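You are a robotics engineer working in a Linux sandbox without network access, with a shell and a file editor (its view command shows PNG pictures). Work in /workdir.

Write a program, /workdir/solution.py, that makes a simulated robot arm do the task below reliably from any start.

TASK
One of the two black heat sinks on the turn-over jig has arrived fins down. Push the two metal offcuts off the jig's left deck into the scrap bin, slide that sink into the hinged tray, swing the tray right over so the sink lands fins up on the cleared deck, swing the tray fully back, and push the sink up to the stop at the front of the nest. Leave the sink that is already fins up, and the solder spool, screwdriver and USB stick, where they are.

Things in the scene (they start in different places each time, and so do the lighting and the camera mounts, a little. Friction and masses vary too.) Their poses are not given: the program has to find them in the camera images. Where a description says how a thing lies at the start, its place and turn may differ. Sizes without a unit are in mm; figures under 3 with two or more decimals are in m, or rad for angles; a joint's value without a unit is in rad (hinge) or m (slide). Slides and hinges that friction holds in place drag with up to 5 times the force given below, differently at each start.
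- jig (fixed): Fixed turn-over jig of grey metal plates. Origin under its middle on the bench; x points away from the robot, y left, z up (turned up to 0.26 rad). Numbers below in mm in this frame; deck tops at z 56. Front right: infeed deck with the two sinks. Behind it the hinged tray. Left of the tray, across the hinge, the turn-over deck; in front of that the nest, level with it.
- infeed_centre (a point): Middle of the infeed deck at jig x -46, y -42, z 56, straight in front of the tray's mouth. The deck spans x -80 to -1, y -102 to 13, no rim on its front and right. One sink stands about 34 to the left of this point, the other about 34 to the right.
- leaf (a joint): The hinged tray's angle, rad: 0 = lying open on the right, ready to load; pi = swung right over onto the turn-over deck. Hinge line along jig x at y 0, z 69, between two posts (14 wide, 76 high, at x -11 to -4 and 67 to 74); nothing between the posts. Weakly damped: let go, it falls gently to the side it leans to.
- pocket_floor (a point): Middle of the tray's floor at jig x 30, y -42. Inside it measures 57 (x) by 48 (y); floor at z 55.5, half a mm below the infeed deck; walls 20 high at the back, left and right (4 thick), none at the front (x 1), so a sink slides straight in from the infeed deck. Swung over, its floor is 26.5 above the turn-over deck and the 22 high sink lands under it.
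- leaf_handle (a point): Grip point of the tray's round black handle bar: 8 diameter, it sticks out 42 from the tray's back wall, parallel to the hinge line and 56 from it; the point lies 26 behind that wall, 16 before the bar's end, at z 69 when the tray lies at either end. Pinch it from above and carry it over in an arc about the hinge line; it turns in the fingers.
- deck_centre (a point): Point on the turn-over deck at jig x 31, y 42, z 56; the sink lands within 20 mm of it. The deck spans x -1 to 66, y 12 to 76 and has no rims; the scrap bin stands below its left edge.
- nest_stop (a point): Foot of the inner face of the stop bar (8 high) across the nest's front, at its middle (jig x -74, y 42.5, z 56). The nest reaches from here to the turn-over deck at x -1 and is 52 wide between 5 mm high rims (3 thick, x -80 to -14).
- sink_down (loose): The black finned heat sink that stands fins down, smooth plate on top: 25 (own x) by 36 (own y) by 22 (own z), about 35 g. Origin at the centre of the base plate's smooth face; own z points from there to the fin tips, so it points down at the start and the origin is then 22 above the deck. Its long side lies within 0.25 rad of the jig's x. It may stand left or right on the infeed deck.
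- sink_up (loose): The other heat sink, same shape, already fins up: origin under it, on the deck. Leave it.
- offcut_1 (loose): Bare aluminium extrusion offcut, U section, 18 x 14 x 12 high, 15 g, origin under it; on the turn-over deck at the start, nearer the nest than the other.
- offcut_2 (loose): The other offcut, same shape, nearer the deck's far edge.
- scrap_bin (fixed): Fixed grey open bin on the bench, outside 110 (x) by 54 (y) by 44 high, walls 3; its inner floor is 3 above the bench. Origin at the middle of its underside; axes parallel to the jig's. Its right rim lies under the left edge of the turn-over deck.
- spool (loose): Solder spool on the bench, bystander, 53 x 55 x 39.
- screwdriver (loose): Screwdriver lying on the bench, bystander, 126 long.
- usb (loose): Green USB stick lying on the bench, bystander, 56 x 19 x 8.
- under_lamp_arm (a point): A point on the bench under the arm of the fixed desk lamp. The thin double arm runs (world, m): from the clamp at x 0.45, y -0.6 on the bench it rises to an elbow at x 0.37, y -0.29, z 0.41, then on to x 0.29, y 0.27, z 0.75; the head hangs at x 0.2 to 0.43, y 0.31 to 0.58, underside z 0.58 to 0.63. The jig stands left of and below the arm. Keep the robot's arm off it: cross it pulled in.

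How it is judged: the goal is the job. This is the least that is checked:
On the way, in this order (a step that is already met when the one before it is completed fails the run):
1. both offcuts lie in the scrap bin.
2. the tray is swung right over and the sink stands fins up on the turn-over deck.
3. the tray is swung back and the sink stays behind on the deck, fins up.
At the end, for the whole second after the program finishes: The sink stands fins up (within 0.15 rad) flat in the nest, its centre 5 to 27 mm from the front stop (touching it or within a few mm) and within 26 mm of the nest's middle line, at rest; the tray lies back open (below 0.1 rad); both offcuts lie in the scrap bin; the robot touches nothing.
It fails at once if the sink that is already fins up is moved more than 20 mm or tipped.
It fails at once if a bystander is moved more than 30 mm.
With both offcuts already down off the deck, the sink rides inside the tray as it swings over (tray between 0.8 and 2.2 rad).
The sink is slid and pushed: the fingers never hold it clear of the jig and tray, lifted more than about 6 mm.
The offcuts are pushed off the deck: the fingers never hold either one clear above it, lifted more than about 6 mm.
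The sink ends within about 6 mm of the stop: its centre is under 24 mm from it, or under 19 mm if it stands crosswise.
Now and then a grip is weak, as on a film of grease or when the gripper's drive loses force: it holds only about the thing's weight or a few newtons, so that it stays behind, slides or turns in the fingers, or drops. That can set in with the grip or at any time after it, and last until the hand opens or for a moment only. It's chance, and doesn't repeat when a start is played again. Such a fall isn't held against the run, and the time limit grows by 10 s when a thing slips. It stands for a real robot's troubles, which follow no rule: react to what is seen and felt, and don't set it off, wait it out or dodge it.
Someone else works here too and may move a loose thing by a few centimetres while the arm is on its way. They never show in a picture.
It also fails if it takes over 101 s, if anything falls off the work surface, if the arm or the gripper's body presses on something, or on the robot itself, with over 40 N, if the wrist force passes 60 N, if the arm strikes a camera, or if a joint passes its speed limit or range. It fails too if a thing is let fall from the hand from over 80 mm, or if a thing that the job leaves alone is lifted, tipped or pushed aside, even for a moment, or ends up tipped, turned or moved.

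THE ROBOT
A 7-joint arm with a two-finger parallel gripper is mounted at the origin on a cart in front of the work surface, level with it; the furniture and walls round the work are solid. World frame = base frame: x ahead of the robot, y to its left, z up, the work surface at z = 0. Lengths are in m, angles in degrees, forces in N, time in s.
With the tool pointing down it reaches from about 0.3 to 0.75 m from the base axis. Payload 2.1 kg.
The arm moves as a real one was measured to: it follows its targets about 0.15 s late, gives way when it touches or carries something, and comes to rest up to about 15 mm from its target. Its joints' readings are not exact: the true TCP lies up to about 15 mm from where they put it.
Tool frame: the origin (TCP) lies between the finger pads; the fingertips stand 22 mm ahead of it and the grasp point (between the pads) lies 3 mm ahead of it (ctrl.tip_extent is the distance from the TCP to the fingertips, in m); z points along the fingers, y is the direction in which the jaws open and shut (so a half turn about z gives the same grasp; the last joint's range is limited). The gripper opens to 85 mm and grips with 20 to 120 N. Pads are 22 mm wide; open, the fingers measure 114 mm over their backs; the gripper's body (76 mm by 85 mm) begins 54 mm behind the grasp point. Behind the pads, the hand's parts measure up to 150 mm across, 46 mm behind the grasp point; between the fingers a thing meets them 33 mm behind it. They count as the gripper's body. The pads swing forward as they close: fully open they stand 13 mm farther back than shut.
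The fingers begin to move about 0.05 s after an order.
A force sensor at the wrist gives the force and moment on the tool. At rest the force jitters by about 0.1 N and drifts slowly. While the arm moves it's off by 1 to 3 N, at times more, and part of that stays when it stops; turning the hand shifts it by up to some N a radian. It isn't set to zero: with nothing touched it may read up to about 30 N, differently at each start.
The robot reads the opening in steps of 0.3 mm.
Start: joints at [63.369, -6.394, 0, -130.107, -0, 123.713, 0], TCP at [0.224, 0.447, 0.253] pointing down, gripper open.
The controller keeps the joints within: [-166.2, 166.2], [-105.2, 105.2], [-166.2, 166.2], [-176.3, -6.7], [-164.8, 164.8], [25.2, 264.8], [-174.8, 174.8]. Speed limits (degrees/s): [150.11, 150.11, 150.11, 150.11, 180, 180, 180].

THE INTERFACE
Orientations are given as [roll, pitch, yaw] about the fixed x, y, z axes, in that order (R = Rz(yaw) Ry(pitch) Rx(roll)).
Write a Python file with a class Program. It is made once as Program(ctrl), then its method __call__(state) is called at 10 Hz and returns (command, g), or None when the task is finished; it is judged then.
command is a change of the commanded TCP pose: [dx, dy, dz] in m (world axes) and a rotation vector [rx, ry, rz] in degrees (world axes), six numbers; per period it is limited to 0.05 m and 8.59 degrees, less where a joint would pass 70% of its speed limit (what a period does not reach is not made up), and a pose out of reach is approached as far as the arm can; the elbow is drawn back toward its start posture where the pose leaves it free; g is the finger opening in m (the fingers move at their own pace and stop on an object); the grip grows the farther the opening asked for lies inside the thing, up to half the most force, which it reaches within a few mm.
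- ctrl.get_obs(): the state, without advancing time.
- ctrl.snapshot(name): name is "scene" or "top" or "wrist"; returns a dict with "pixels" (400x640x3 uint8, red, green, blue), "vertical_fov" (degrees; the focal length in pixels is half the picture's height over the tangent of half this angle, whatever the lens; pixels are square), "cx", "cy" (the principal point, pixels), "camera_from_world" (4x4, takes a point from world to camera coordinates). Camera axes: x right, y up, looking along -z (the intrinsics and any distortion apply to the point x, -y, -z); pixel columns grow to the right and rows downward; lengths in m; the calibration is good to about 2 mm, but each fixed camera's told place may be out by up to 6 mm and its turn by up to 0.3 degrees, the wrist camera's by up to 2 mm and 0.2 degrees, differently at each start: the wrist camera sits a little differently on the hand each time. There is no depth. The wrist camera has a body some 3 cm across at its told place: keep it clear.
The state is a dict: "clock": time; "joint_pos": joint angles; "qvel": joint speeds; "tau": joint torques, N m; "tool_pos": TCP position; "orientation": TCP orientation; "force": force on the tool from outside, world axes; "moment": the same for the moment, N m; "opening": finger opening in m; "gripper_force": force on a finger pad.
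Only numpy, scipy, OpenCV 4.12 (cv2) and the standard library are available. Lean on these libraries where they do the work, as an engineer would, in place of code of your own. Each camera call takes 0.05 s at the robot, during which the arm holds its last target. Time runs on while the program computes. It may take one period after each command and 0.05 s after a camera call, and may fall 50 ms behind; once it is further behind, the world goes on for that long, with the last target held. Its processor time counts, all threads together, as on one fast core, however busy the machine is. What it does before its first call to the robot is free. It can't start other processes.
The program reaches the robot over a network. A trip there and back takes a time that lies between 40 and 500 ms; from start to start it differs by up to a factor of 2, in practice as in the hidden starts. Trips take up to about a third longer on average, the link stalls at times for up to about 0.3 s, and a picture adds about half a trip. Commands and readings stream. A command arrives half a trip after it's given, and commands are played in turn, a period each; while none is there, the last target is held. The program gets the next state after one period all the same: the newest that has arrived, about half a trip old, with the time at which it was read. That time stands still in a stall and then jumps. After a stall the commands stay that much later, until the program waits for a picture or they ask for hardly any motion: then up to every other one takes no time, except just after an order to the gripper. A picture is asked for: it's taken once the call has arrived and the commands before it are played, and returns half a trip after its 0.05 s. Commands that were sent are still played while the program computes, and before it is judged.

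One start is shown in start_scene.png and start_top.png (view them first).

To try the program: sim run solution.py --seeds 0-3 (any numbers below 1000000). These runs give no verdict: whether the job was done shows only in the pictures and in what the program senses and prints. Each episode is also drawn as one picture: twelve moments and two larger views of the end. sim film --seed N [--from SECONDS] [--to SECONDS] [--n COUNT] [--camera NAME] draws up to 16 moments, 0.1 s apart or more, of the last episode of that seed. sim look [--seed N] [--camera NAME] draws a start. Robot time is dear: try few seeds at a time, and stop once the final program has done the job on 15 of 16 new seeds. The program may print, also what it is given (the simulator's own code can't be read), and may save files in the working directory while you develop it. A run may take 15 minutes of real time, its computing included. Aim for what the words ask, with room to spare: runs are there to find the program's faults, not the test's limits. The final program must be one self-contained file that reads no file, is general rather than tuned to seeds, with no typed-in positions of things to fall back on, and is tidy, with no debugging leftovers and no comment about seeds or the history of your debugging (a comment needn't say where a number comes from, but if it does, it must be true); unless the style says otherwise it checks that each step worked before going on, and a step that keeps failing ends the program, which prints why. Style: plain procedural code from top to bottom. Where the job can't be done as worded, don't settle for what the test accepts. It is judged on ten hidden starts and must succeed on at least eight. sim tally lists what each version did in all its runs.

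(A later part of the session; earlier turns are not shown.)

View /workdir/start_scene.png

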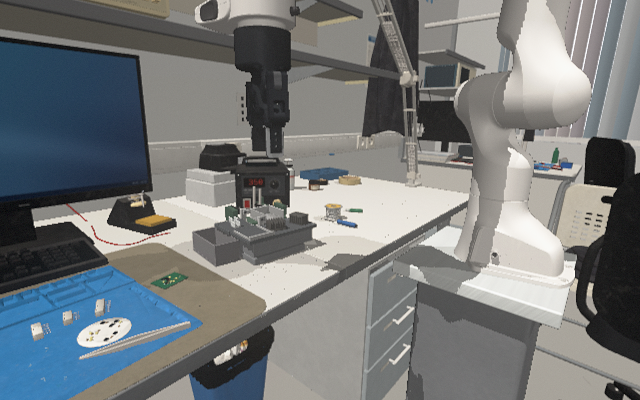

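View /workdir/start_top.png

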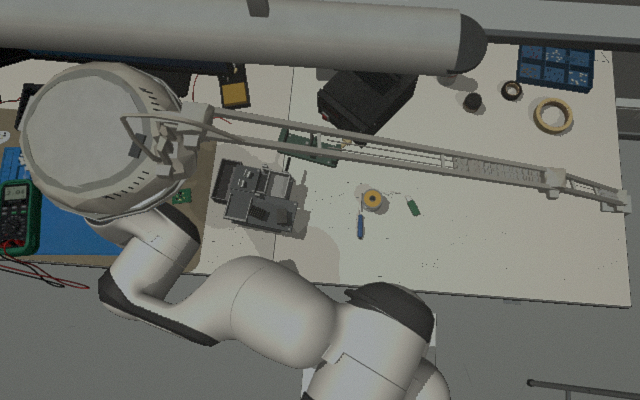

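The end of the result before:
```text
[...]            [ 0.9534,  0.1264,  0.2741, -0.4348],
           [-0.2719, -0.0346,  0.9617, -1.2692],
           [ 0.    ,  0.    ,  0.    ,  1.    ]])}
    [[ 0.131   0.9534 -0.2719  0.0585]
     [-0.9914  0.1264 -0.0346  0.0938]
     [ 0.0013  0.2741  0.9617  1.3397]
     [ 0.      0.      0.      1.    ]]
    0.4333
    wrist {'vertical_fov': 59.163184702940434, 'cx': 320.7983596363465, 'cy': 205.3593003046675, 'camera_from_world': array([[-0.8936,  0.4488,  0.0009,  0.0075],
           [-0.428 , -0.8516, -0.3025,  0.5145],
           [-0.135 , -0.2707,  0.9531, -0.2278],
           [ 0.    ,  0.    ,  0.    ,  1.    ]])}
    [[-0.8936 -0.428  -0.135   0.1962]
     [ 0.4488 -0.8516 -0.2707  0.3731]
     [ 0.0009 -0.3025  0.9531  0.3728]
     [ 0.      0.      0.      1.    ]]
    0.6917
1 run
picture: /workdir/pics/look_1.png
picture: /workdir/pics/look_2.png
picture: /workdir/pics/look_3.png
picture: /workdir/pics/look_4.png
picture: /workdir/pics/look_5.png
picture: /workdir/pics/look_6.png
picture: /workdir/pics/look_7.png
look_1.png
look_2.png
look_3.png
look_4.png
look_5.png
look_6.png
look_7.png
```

```bash
cd /workdir; python3 -c "
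import cv2,numpy as np
I=[cv2.imread(f'pics/look_{i}.png') for i in range(1,7)]
print(I[0].shape)
cv2.imwrite('d/m.png',np.vstack([np.hstack(I[i:i+2]) for i in (0,2,4)]))"
```

View /workdir/d/m.png

View /workdir/pics/look_7.png

```text
(400, 640, 3)
```

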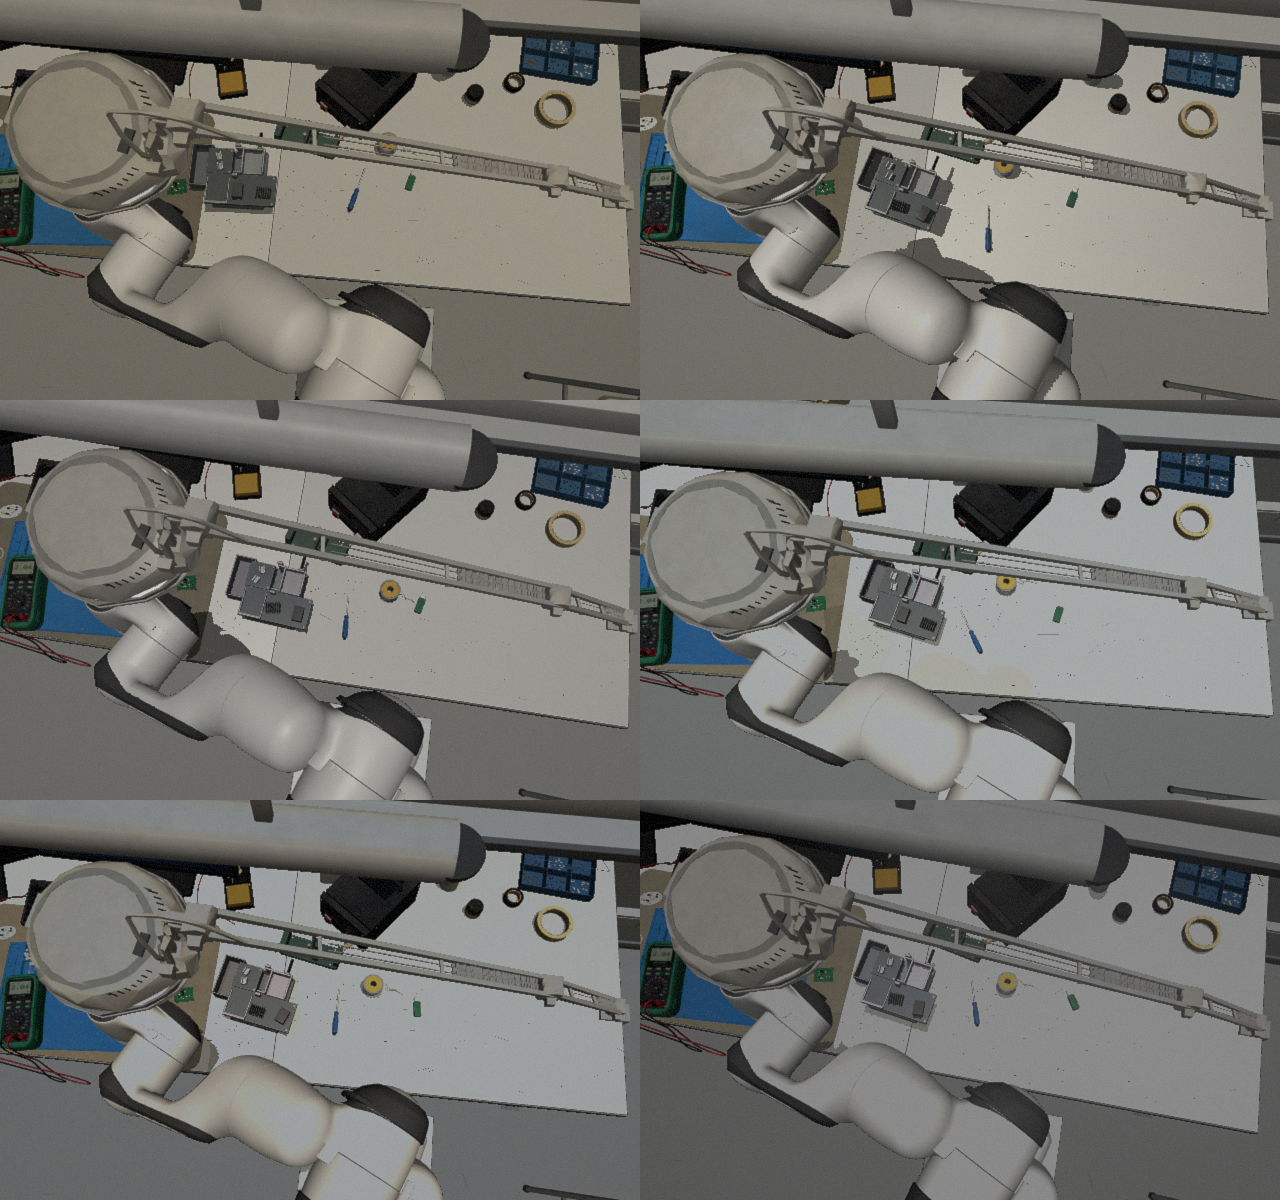

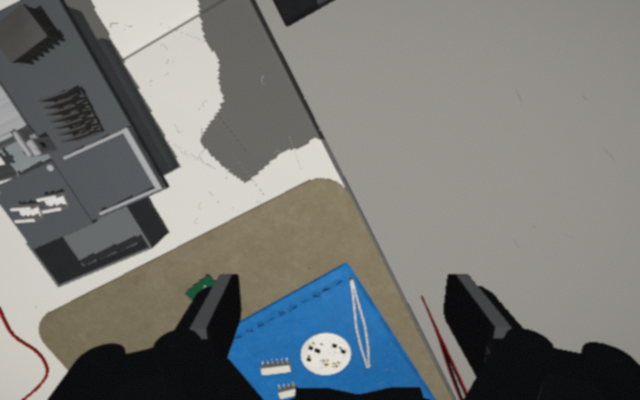

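```bash
cd /workdir; cat > p1.py <<'E'
import numpy as np, pickle, cv2, time
from scipy.spatial.transform import Rotation as Ro
np.set_printoptions(precision=4,suppress=True)
class Program:
    def __init__(s,ctrl):
        s.c=ctrl; s.st=ctrl.get_obs(); s.p=np.array(s.st['tool_pos']); s.R=Ro.from_euler('xyz',s.st['orientation'],degrees=True)
        s.log=[]; s.pics=[]; s.g=.085; s.gen=s.run()
    def snap(s,n):
        p=s.c.snapshot(n); p['name']=n; p['st']=s.c.get_obs(); s.pics.append(p)
    def move(s,p,yaw,T,w=12):
        n=int(T*10); d=np.array(p)-s.p; R=Ro.from_euler('xyz',[180,0,yaw],degrees=True); r=(R*s.R.inv()).as_rotvec(degrees=True)
        u=np.linspace(0,1,n+1); u=u*u*(3-2*u)
        for k in np.diff(u):
            s.p=s.p+d*k; s.R=Ro.from_rotvec(r*k,degrees=True)*s.R
            yield np.r_[d*k,r*k]
        for i in range(w): yield np.zeros(6)
        print(p,yaw,(s.st['tool_pos']-s.p)*1e3,s.st['orientation'],s.st['force'])
    def run(s):
        s.snap('top'); s.snap('scene'); s.snap('wrist')
        yield from s.move([.40,.30,.22],0,2); s.snap('wrist')
        yield from s.move([.43,.30,.14],0,1); s.snap('wrist')
        s.g=0
        yield from s.move([.45,.33,.14],0,1); s.snap('wrist');s.snap('scene')
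        yield from s.move([.45,.25,.14],0,3); s.snap('wrist')
        for i in range(4): yield from s.move([.45,.252+.002*i,.14],0,.1,6)
        for i in range(4): yield from s.move([.448-.002*i,.258,.14],0,.1,6)
        s.g=.05
        yield from s.move([.37,.30,.14],90,2); s.snap('wrist')
        yield from s.move([.37,.24,.14],-90,3); s.snap('wrist')
        pickle.dump((s.log,s.pics),open('d/probe_%d.pkl'%int(abs(s.pics[0]['cx'])*1000),'wb'))
    def __call__(s,st):
        s.st=st
        try: c=next(s.gen)
        except StopIteration: return None
        s.log.append((st,s.p.copy(),s.R.as_quat()))
        return c,s.g
E
sim run p1.py --seeds 0-2; ls d pics
```

```text
seed 0: ran (29.03 s)
  peaks (forces smoothed over 0.04 s; joint_speed as a share of its limit): {'wrist_N': 0.81, 'joint_speed': 0.46}
  printed:
    [0.4, 0.3, 0.22] 0 [-4.7793 -2.2304  0.2399] [179.9128   0.5429   1.2075] [ 3.9593  3.5974 -8.3279]
    [0.43, 0.3, 0.14] 0 [-2.8725 -2.5192 -0.5082] [179.1267  -0.0378  -0.5686] [ 4.1399  3.3672 -8.2825]
    [0.45, 0.33, 0.14] 0 [ 0.2447 -0.7563 -0.6175] [-179.8951   -1.2122    0.6982] [ 4.0453  3.2946 -7.9302]
    [0.45, 0.25, 0.14] 0 [ 2.228   1.7586 -3.1053] [179.145    0.476   -0.7537] [ 4.0835  3.7203 -8.2151]
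    [0.45, 0.252, 0.14] 0 [ 1.5427  0.986  -3.1126] [179.1675   0.4897  -0.5983] [ 4.2291  3.4001 -7.9567]
    [0.45, 0.254, 0.14] 0 [ 0.6607  0.5445 -3.1232] [179.2009   0.5103  -0.4148] [ 4.1041  3.3282 -8.1875]
    [0.45, 0.256, 0.14] 0 [-0.1973  0.048  -3.1337] [179.2308   0.5289  -0.2361] [ 4.4156  3.6271 -8.0895]
    [0.45, 0.258, 0.14] 0 [-1.0674 -0.4333 -3.1389] [179.2541   0.543   -0.0528] [ 4.1526  3.4344 -8.2568]
    [0.448, 0.258, 0.14] 0 [ 0.4733  0.3605 -3.1426] [179.2652   0.55     0.0443] [ 4.0254  3.3992 -8.1046]
    [0.446, 0.258, 0.14] 0 [ 1.9972  1.1833 -3.1442] [179.2763   0.5565   0.1446] [ 4.1347  3.5887 -7.9615]
    [0.444, 0.258, 0.14] 0 [ 2.3473  1.2856 -3.0402] [179.2679   0.6014   0.2405] [ 4.1575  3.618  -7.9645]
    [0.442, 0.258, 0.14] 0 [ 2.2004  1.0688 -3.0098] [179.2446   0.6714   0.3343] [ 4.1046  3.5365 -8.277 ]
    [0.37, 0.3, 0.14] 90 [ 1.0884  0.5571 -2.9267] [-179.0086    0.937    89.3085] [ 1.687   4.9208 -8.1825]
    [0.37, 0.24, 0.14] -90 [ 0.5153  0.3409 -3.0952] [178.6433  -1.1463 -86.8655] [ 2.6161  1.0167 -8.1576]
seed 1: ran (28.09 s)
  peaks (forces smoothed over 0.04 s; joint_speed as a share of its limit): {'wrist_N': 0.81, 'joint_speed': 0.46}
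  printed:
    [0.4, 0.3, 0.22] 0 [-4.7721 -2.2416  0.247 ] [179.9102   0.5405   1.2054] [-0.6109 -4.4454 -2.1372]
    [0.43, 0.3, 0.14] 0 [-2.8915 -2.5031 -0.5152] [179.1344  -0.0306  -0.5713] [-0.8149 -4.799  -1.9158]
    [0.45, 0.33, 0.14] 0 [ 0.2198 -0.7503 -0.5779] [-179.8879   -1.2104    0.6964] [-0.6436 -4.7258 -1.7597]
    [0.45, 0.25, 0.14] 0 [ 2.2539  1.7164 -3.0997] [179.1477   0.4771  -0.7595] [-0.7541 -4.4433 -1.6992]
    [0.45, 0.252, 0.14] 0 [ 1.5453  0.9808 -3.1093] [179.1709   0.4916  -0.6019] [-0.5679 -4.4479 -2.2342]
    [0.45, 0.254, 0.14] 0 [ 0.6968  0.4722 -3.1247] [179.204    0.5131  -0.4267] [-0.769  -4.7483 -1.8851]
    [0.45, 0.256, 0.14] 0 [-0.1837  0.0156 -3.1343] [179.2331   0.5308  -0.2426] [-0.5426 -4.9103 -1.8271]
    [0.45, 0.258, 0.14] 0 [-1.0531 -0.4571 -3.1345] [179.2566   0.5442  -0.0579] [-0.7709 -4.7504 -2.0215]
    [0.448, 0.258, 0.14] 0 [ 0.4688  0.3661 -3.1403] [179.2676   0.5517   0.0425] [-0.8984 -4.6867 -1.9241]
    [0.446, 0.258, 0.14] 0 [ 1.9937  1.1915 -3.1415] [179.2788   0.558    0.1432] [-0.6228 -4.718  -2.0024]
    [0.444, 0.258, 0.14] 0 [ 2.3458  1.2913 -3.0254] [179.2709   0.6016   0.2389] [-0.5138 -4.9282 -1.8644]
    [0.442, 0.258, 0.14] 0 [ 2.2036  1.0797 -2.9338] [179.251    0.6664   0.3326] [-0.3049 -4.8192 -2.1246]
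    [0.37, 0.3, 0.14] 90 [ 1.0836  0.5538 -2.931 ] [-179.0101    0.94     89.3096] [ 1.1129 -4.1293 -1.899 ]
    [0.37, 0.24, 0.14] -90 [ 0.5181  0.3493 -3.0979] [178.6434  -1.1434 -86.8738] [-1.1827 -2.7467 -1.97  ]
seed 2: ran (29.09 s)
  peaks (forces smoothed over 0.04 s; joint_speed as a share of its limit): {'wrist_N': 0.81, 'joint_speed': 0.46}
  printed:
    [0.4, 0.3, 0.22] 0 [-4.7853 -2.2274  0.2358] [179.9159   0.5459   1.2074] [-0.5719 -2.1518 -6.7333]
    [0.43, 0.3, 0.14] 0 [-2.5919 -2.3735 -0.6936] [179.1328  -0.071   -0.5594] [-0.5962 -2.2956 -6.7514]
    [0.45, 0.33, 0.14] 0 [ 0.3446 -0.6869 -0.6439] [-179.8716   -1.2427    0.705 ] [-0.611  -2.3249 -6.8195]
    [0.45, 0.25, 0.14] 0 [ 2.3133  1.8446 -3.1326] [179.1646   0.4428  -0.7507] [-0.666  -2.0478 -6.8222]
    [0.45, 0.252, 0.14] 0 [ 1.6343  1.0555 -3.1403] [179.1866   0.4565  -0.5962] [-0.3299 -2.0558 -7.0592]
    [0.45, 0.254, 0.14] 0 [ 0.7584  0.6004 -3.1521] [179.2203   0.4773  -0.4144] [-0.4574 -2.0462 -6.8382]
    [0.45, 0.256, 0.14] 0 [-0.1067  0.1246 -3.1585] [179.2503   0.4955  -0.2333] [-0.6718 -1.957  -6.8086]
    [0.45, 0.258, 0.14] 0 [-0.9808 -0.3535 -3.165 ] [179.2736   0.5099  -0.0497] [-0.6209 -2.2394 -6.9602]
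    [0.448, 0.258, 0.14] 0 [ 0.5766  0.4187 -3.1666] [179.2851   0.5164   0.0439] [-0.63   -2.2038 -7.144 ]
    [0.446, 0.258, 0.14] 0 [ 2.1001  1.2391 -3.1696] [179.2959   0.5231   0.1445] [-0.5318 -2.0841 -6.781 ]
    [0.444, 0.258, 0.14] 0 [ 2.443   1.3413 -3.1023] [179.2855   0.5712   0.2408] [-0.4612 -2.116  -7.005 ]
    [0.442, 0.258, 0.14] 0 [ 2.3182  1.1384 -3.2178] [179.2554   0.6525   0.3344] [-0.8867 -2.1806 -6.9663]
    [0.37, 0.3, 0.14] 90 [ 1.098   0.5402 -2.9299] [-179.0104    0.9404   89.3089] [-0.2154 -1.8044 -7.0217]
    [0.37, 0.24, 0.14] -90 [ 0.5303  0.3427 -3.0976] [178.6468  -1.1444 -86.8685] [-1.3058 -1.8485 -6.9451]
seed 0 drawn, picture: /workdir/pics/film_4_0.png
seed 1 drawn, picture: /workdir/pics/film_4_1.png
seed 2 drawn, picture: /workdir/pics/film_4_2.png
3 run
d:
m.png
probe_330528.pkl

pics:
film_4_0.png
film_4_1.png
film_4_2.png
look_1.png
look_2.png
look_3.png
look_4.png
look_5.png
look_6.png
look_7.png
```

```bash
cd /workdir; ls -la d; cat > v.py <<'E'
import pickle,cv2,numpy as np
from scipy.spatial.transform import Rotation as Ro
np.set_printoptions(precision=4,suppress=True)
log,pics=pickle.load(open('d/probe_330528.pkl','rb'))
W=[p for p in pics if p['name']=='wrist']
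for p in W:
    T=np.eye(4);T[:3,:3]=Ro.from_euler('xyz',p['st']['orientation'],degrees=True).as_matrix();T[:3,3]=p['st']['tool_pos']
    C=np.linalg.inv(T)@np.linalg.inv(p['camera_from_world'])
    print(C[:3,3]*1e3,Ro.from_matrix(C[:3,:3]).as_euler('xyz',degrees=True),p['cx'],p['vertical_fov'],p['st']['joint_pos'],p['st']['opening'])
I=[p['pixels'][...,::-1] for p in W[1:]]
cv2.imwrite('d/m.png',np.vstack([np.hstack(I[i:i+2]) for i in (0,2,4)]))
for st,p,q in log[:75]: print(round(st['clock'],2),p*1e3,(st['tool_pos']-p)*1e3,st['force'],st['opening'])
E
python3 v.py
```

View /workdir/d/m.png

View /workdir/pics/film_4_2.png

```text
total 10152
drwxr-xr-x 2 agent agent    4096 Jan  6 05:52 .
drwxr-xr-x 4 agent agent    4096 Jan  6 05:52 ..
-rw-r--r-- 1 agent agent 2539356 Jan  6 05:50 m.png
-rw-r--r-- 1 agent agent 7847832 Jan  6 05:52 probe_330528.pkl
[ -78.9496    8.1596 -121.38  ] [162.1388   0.0528 -89.9634] 320.7983596363465 59.163184702940434 [  63.3691   -6.0973    0.0001 -130.0705   -0.0001  123.7217   -0.0001] 0.085428
[ -78.9542    8.1553 -121.3739] [162.1497   0.064  -89.965 ] 320.7983596363465 59.163184702940434 [  43.08     -4.5238   -6.1211 -133.095    -0.3511  128.11     35.9939] 0.085089
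[ -78.9481    8.1622 -121.3749] [162.1303   0.0416 -89.9648] 320.7983596363465 59.163184702940434 [  38.7345    7.2816   -3.6561 -132.0546   -0.3516  138.8396   35.9441] 0.085089
[ -78.947     8.1643 -121.3728] [162.1339   0.0457 -89.9643] 320.7983596363465 59.163184702940434 [  38.1216   11.9277   -1.7842 -125.8723   -0.3513  138.8393   35.9441] 0.0
[ -78.9904    8.096  -121.3776] [162.139    0.0527 -89.9698] 320.7983596363465 59.163184702940434 [  31.3635    7.3094   -2.1281 -132.3752   -0.3513  138.8392   30.2844] 0.0
[ -78.9496    8.158  -121.3743] [162.1364   0.0551 -89.9631] 320.7983596363465 59.163184702940434 [  34.8556    1.7135    4.1707 -139.7443   -0.3515  140.091   -50.0059] 0.049833
[ -78.9516    8.1621 -121.3766] [162.1395   0.0529 -89.9663] 320.7983596363465 59.163184702940434 [  31.5251   -3.4591    1.5645 -146.1703   -0.3514  140.9642  120.2529] 0.049833
0.0 [225.3444 445.7916 250.8069] [-1.2755  1.0647  0.225 ] [ 2.5691  4.8361 -8.0939] 0.085428
0.78 [228.995  442.7443 250.1629] [-4.9229  4.1098  0.8672] [ 2.4372  4.9081 -8.0617] 0.085428
0.88 [234.7567 437.9348 249.1467] [-10.686    8.9236   1.8858] [ 2.4976  4.8117 -8.0139] 0.085428
0.98 [242.3658 431.5832 247.8045] [-18.295   15.2749   3.2293] [ 2.5543  4.7904 -8.0617] 0.085089
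1.07 [251.5582 423.91   246.1831] [-27.2968  22.8511   4.8483] [ 2.0902  5.3111 -8.0145] 0.085089
1.19 [262.07   415.1353 244.329 ] [-33.9315  29.4661   6.5116] [ 1.9684  5.3864 -8.0027] 0.085089
1.28 [273.6375 405.4795 242.2886] [-39.4364  34.951    7.5618] [ 1.3843  5.3765 -7.736 ] 0.085089
1.38 [285.9967 395.1629 240.1086] [-43.5701  38.8205   7.8339] [ 2.772   6.3163 -7.9547] 0.085089
1.47 [298.8836 384.4057 237.8355] [-48.6845  43.1405   8.2037] [ 2.5058  5.1174 -8.3216] 0.085089
1.57 [312.0345 373.4282 235.5159] [-50.6222  44.5865   7.96  ] [ 2.0828  5.4296 -8.1919] 0.085089
1.68 [325.1853 362.4506 233.1963] [-51.5686  45.3383   7.8239] [ 2.5172  4.8711 -8.385 ] 0.085089
1.76 [338.0723 351.6934 230.9232] [-55.7045  48.9781   8.428 ] [ 2.5604  5.5079 -8.9066] 0.085089
1.87 [350.4314 341.3768 228.7432] [-54.5995  48.0853   8.115 ] [ 3.5523  4.7099 -8.1839] 0.085089
1.96 [361.9989 331.721  226.7029] [-54.1007  47.3521   8.1655] [ 4.1666  3.7509 -8.3519] 0.085089
2.07 [372.5108 322.9463 224.8487] [-50.4158  43.4538   8.0189] [ 3.7076  3.8927 -8.6342] 0.085089
2.19 [381.7032 315.2731 223.2273] [-44.176   36.7543   7.8824] [ 3.0015  4.4397 -8.4031] 0.085089
2.28 [389.3122 308.9215 221.8852] [-41.3015  32.9848   8.277 ] [ 4.5251  5.1261 -7.7488] 0.085089
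2.39 [395.0739 304.112  220.8689] [-35.4469  26.7457   8.1366] [ 3.4501  3.3424 -8.5843] 0.085089
2.48 [398.7245 301.0647 220.225 ] [-30.0345  21.427    7.1499] [ 3.5475  3.5639 -8.2966] 0.085089
2.58 [400. 300. 220.] [-22.6858  14.385    4.9658] [ 3.8617  3.6673 -7.9119] 0.085089
2.69 [400. 300. 220.] [-15.1181   7.1536   2.4743] [ 3.7663  3.5031 -8.4923] 0.085089
2.79 [400. 300. 220.] [-9.9941  2.1674  0.8201] [ 4.5098  3.6524 -8.802 ] 0.085089
2.88 [400. 300. 220.] [-6.9287 -0.7901  0.0197] [ 4.3637  2.8396 -8.1657] 0.085089
2.99 [400. 300. 220.] [-5.2011 -2.229  -0.134 ] [ 4.0816  3.1258 -8.2668] 0.085089
3.09 [400. 300. 220.] [-4.9087 -2.2145  0.0354] [ 4.2447  3.9747 -8.1901] 0.085089
3.18 [400. 300. 220.] [-4.9409 -2.0647  0.1043] [ 4.1284  3.4437 -8.4139] 0.085089
3.29 [400. 300. 220.] [-5.0183 -1.9575  0.1218] [ 4.0324  3.5757 -8.2973] 0.085089
3.37 [400. 300. 220.] [-5.001  -1.9757  0.1354] [ 4.0184  3.3209 -8.142 ] 0.085089
3.49 [400. 300. 220.] [-4.9092 -2.0847  0.1648] [ 3.9812  3.6445 -8.1267] 0.085089
3.58 [400. 300. 220.] [-4.865  -2.1399  0.1797] [ 3.9119  3.5717 -8.2234] 0.085089
3.67 [400. 300. 220.] [-4.839  -2.1653  0.1977] [ 3.9909  3.5799 -8.2804] 0.085089
3.79 [400. 300. 220.] [-4.8066 -2.1971  0.2239] [ 3.9933  3.5606 -8.2072] 0.085089
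3.89 [400.84 300.   217.76] [-5.6193 -2.2304  2.4799] [ 3.9593  3.5974 -8.3279] 0.085089
4.26 [403.12 300.   211.68] [-7.7943 -2.3515  8.6074] [ 4.0932  3.5486 -8.2049] 0.085089
4.35 [406.48 300.   202.72] [-11.1415  -2.3634  17.5709] [ 3.9735  3.5525 -8.1328] 0.085089
4.46 [410.56 300.   191.84] [-15.1989  -2.4122  28.3244] [ 4.0248  3.6881 -8.0732] 0.085089
4.55 [415. 300. 180.] [-19.1213  -2.517   39.138 ] [ 4.1011  3.9637 -7.8461] 0.085089
4.66 [419.44 300.   168.16] [-21.446   -2.7161  46.6923] [ 4.0309  3.0847 -7.5652] 0.085089
4.75 [423.52 300.   157.28] [-22.4792  -2.9975  50.3444] [ 3.5598  2.6775 -7.0045] 0.085089
4.85 [426.88 300.   148.32] [-21.6835  -3.3577  48.1577] [ 4.1655  2.7761 -8.1546] 0.085089
4.96 [429.16 300.   142.24] [-19.1919  -3.7979  40.1221] [ 4.2058  3.4089 -7.6231] 0.085089
5.05 [430. 300. 140.] [-16.1934  -4.2427  30.3341] [ 4.0845  3.1303 -8.526 ] 0.085089
5.16 [430. 300. 140.] [-12.1706  -4.8007  17.5256] [ 3.0039  2.714  -9.6708] 0.085089
5.25 [430. 300. 140.] [-9.0248 -4.9722  8.9132] [ 4.0521  2.1271 -8.167 ] 0.085089
5.33 [430. 300. 140.] [-6.5014 -4.8048  3.2179] [ 4.1558  3.3287 -8.9151] 0.085089
5.45 [430. 300. 140.] [-4.1647 -4.2315 -0.9503] [ 4.0792  3.2503 -8.3068] 0.085089
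5.55 [430. 300. 140.] [-3.3378 -3.5498 -1.2135] [ 4.1528  3.4557 -7.8397] 0.085089
5.66 [430. 300. 140.] [-2.816  -2.8234 -0.5515] [ 4.1716  3.481  -8.0618] 0.085089
5.75 [430. 300. 140.] [-2.7454 -2.6566 -0.4379] [ 4.1007  3.2272 -8.2206] 0.085089
5.86 [430. 300. 140.] [-2.7477 -2.6651 -0.4543] [ 4.0934  3.4058 -8.149 ] 0.085089
5.94 [430. 300. 140.] [-2.7491 -2.6669 -0.4626] [ 4.125   3.3273 -8.2039] 0.085089
6.06 [430. 300. 140.] [-2.7869 -2.6301 -0.4824] [ 4.1157  3.3517 -8.1593] 0.085089
6.16 [430. 300. 140.] [-2.819  -2.5842 -0.4895] [ 4.0657  3.4253 -8.1859] 0.085089
6.23 [430. 300. 140.] [-2.8433 -2.5549 -0.4987] [ 4.0326  3.3197 -8.1822] 0.085089
6.36 [430.56 300.84 140.  ] [-3.4325 -3.3592 -0.5082] [ 4.1399  3.3672 -8.2825] 0.085089
6.72 [432.08 303.12 140.  ] [-5.0163 -5.5718 -0.5415] [ 4.2441  3.3466 -8.14  ] 0.085089
6.82 [434.32 306.48 140.  ] [-7.2507 -8.9383 -0.5399] [ 4.1837  3.4467 -8.2618] 0.085089
6.92 [437.04 310.56 140.  ] [ -9.9774 -12.9457  -0.5145] [ 3.9004  3.3466 -8.2052] 0.072885
7.03 [440. 315. 140.] [-12.6857 -16.6537  -0.0193] [ 4.0516  2.9884 -8.4599] 0.057291
7.1 [442.96 319.44 140.  ] [-14.9813 -19.7628   0.8232] [ 3.9523  3.4275 -7.8126] 0.046104
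7.22 [445.68 323.52 140.  ] [-15.3308 -19.9207   2.1229] [ 3.9925  3.3395 -8.155 ] 0.026442
7.33 [447.92 326.88 140.  ] [-14.7135 -19.0934   2.4034] [ 4.3498  3.392  -8.124 ] 0.010509
7.39 [449.44 329.16 140.  ] [-13.9869 -18.3121   2.2344] [ 3.7378  3.5586 -7.1767] 0.0010170000000000001
7.52 [450. 330. 140.] [ -9.9923 -13.263    1.5654] [ 4.172   3.4721 -8.1181] 0.0
7.62 [450. 330. 140.] [-6.1743 -8.4628  0.9665] [ 3.8478  3.576  -8.7212] 0.0
7.71 [450. 330. 140.] [-3.6418 -5.3155  0.5565] [ 3.9541  3.9726 -8.2016] 0.0
7.79 [450. 330. 140.] [-1.6605 -2.9133  0.1725] [ 4.2341  3.942  -8.0034] 0.0
7.91 [450. 330. 140.] [-0.0832 -1.1404 -0.3454] [ 4.1643  3.887  -7.8287] 0.0
8.02 [450. 330. 140.] [ 0.2982 -0.846  -0.6051] [ 4.0745  3.291  -7.98  ] 0.0
8.12 [450. 330. 140.] [ 0.3416 -0.8746 -0.5957] [ 4.0033  3.4099 -7.9879] 0.0
8.22 [450. 330. 140.] [ 0.3421 -0.8766 -0.5987] [ 4.0014  3.3619 -7.9612] 0.0
8.31 [450. 330. 140.] [ 0.3206 -0.8492 -0.6032] [ 3.9796  3.3209 -7.9238] 0.0
8.43 [450. 330. 140.] [ 0.2983 -0.8182 -0.6045] [ 4.0564  3.3309 -8.0019] 0.0
8.53 [450. 330. 140.] [ 0.2813 -0.8021 -0.6099] [ 3.9113  3.3826 -7.9596] 0.0
8.62 [450. 330. 140.] [ 0.269  -0.7849 -0.6117] [ 4.0782  3.2384 -8.0438] 0.0
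```

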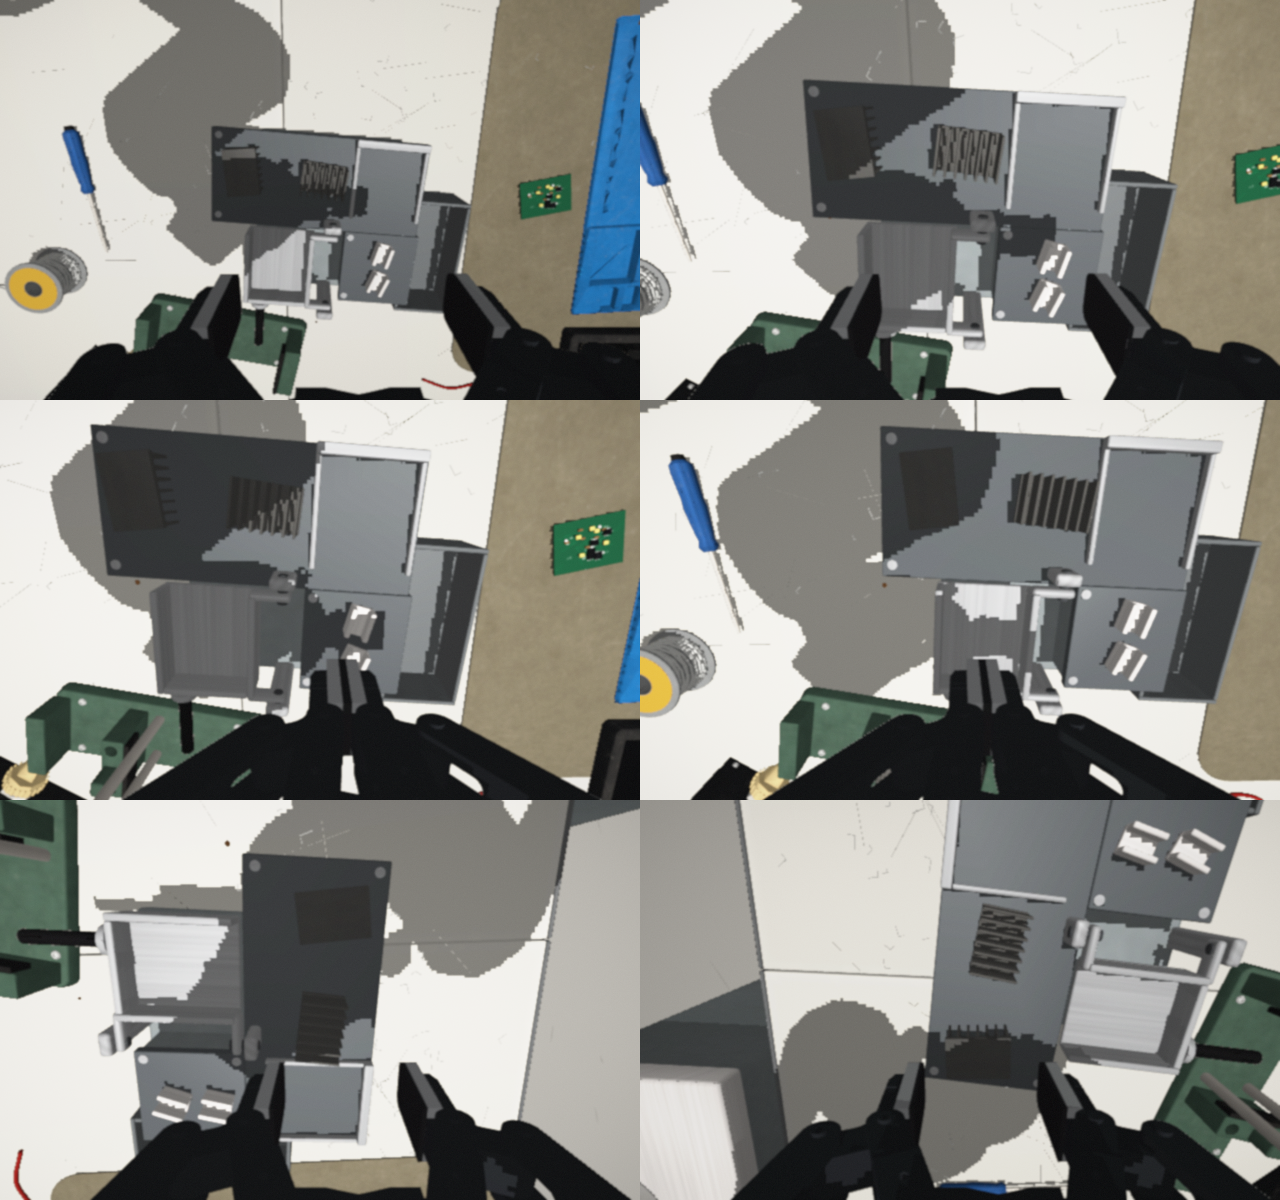

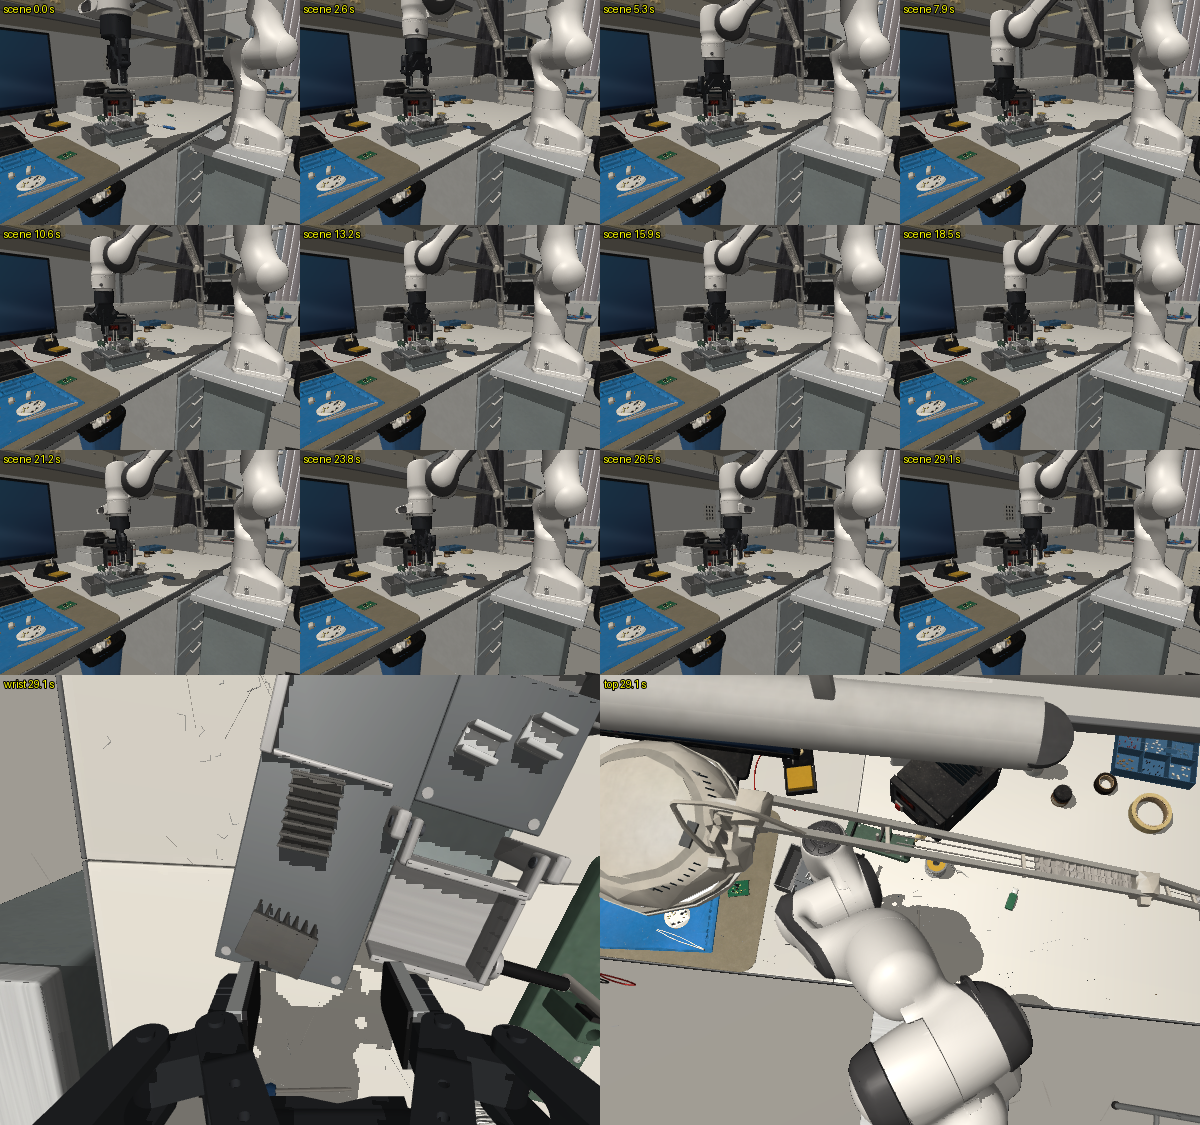

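```bash
cd /workdir; cat > v.py <<'E'
import pickle,cv2,numpy as np
log,pics=pickle.load(open('d/probe_330528.pkl','rb'))
W=[p for p in pics if p['name']=='wrist']
def g(I,s): return cv2.resize((255*(I[...,::-1]/255.)**.6).astype('u1'),None,fx=s,fy=s,interpolation=cv2.INTER_CUBIC)
cv2.imwrite('d/a.png',g(W[4]['pixels'][10:330,220:630],3.5))
cv2.imwrite('d/b.png',g(W[5]['pixels'][40:360,0:410],3.5))
o=[]
for p in W[1:]:
    I=cv2.GaussianBlur(p['pixels'].astype('f4'),(0,0),.8)+4
    o.append(np.clip(128+600*np.log(I[...,0]/I[...,2]),0,255).astype('u1'))
cv2.imwrite('d/m.png',np.vstack([np.hstack(o[i:i+2]) for i in (0,2,4)]))
I=W[4]['pixels']
for u,v in [(290,90),(260,120),(400,140),(520,110),(330,200),(330,240),(100,10),(200,100)]: print(I[v-3:v+4,u-3:u+4].reshape(-1,3).mean(0),I[v-3:v+4,u-3:u+4].reshape(-1,3).std(0))
E
python3 v.py
```

View /workdir/d/a.png

View /workdir/d/b.png

View /workdir/d/m.png

```text
[49.46938776 48.71428571 46.69387755] [1.01221198 0.9035079  1.03419261]
[55.06122449 57.14285714 58.83673469] [1.1140689  0.9035079  1.14903578]
[120.57142857 125.95918367 128.59183673] [0.96890428 1.02934859 0.94584737]
[119.51020408 123.36734694 126.16326531] [1.03258046 1.02407504 0.86536388]
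[226.6122449  226.59183673 226.83673469] [1.42594511 1.41303505 1.43351913]
[102.67346939 102.7755102  103.10204082] [0.99770666 1.26596428 1.01508817]
[239.28571429 237.57142857 233.10204082] [0.45175395 0.49487166 0.50487008]
[131.32653061 129.26530612 123.14285714] [0.81785571 0.80243279 0.7824608 ]
```

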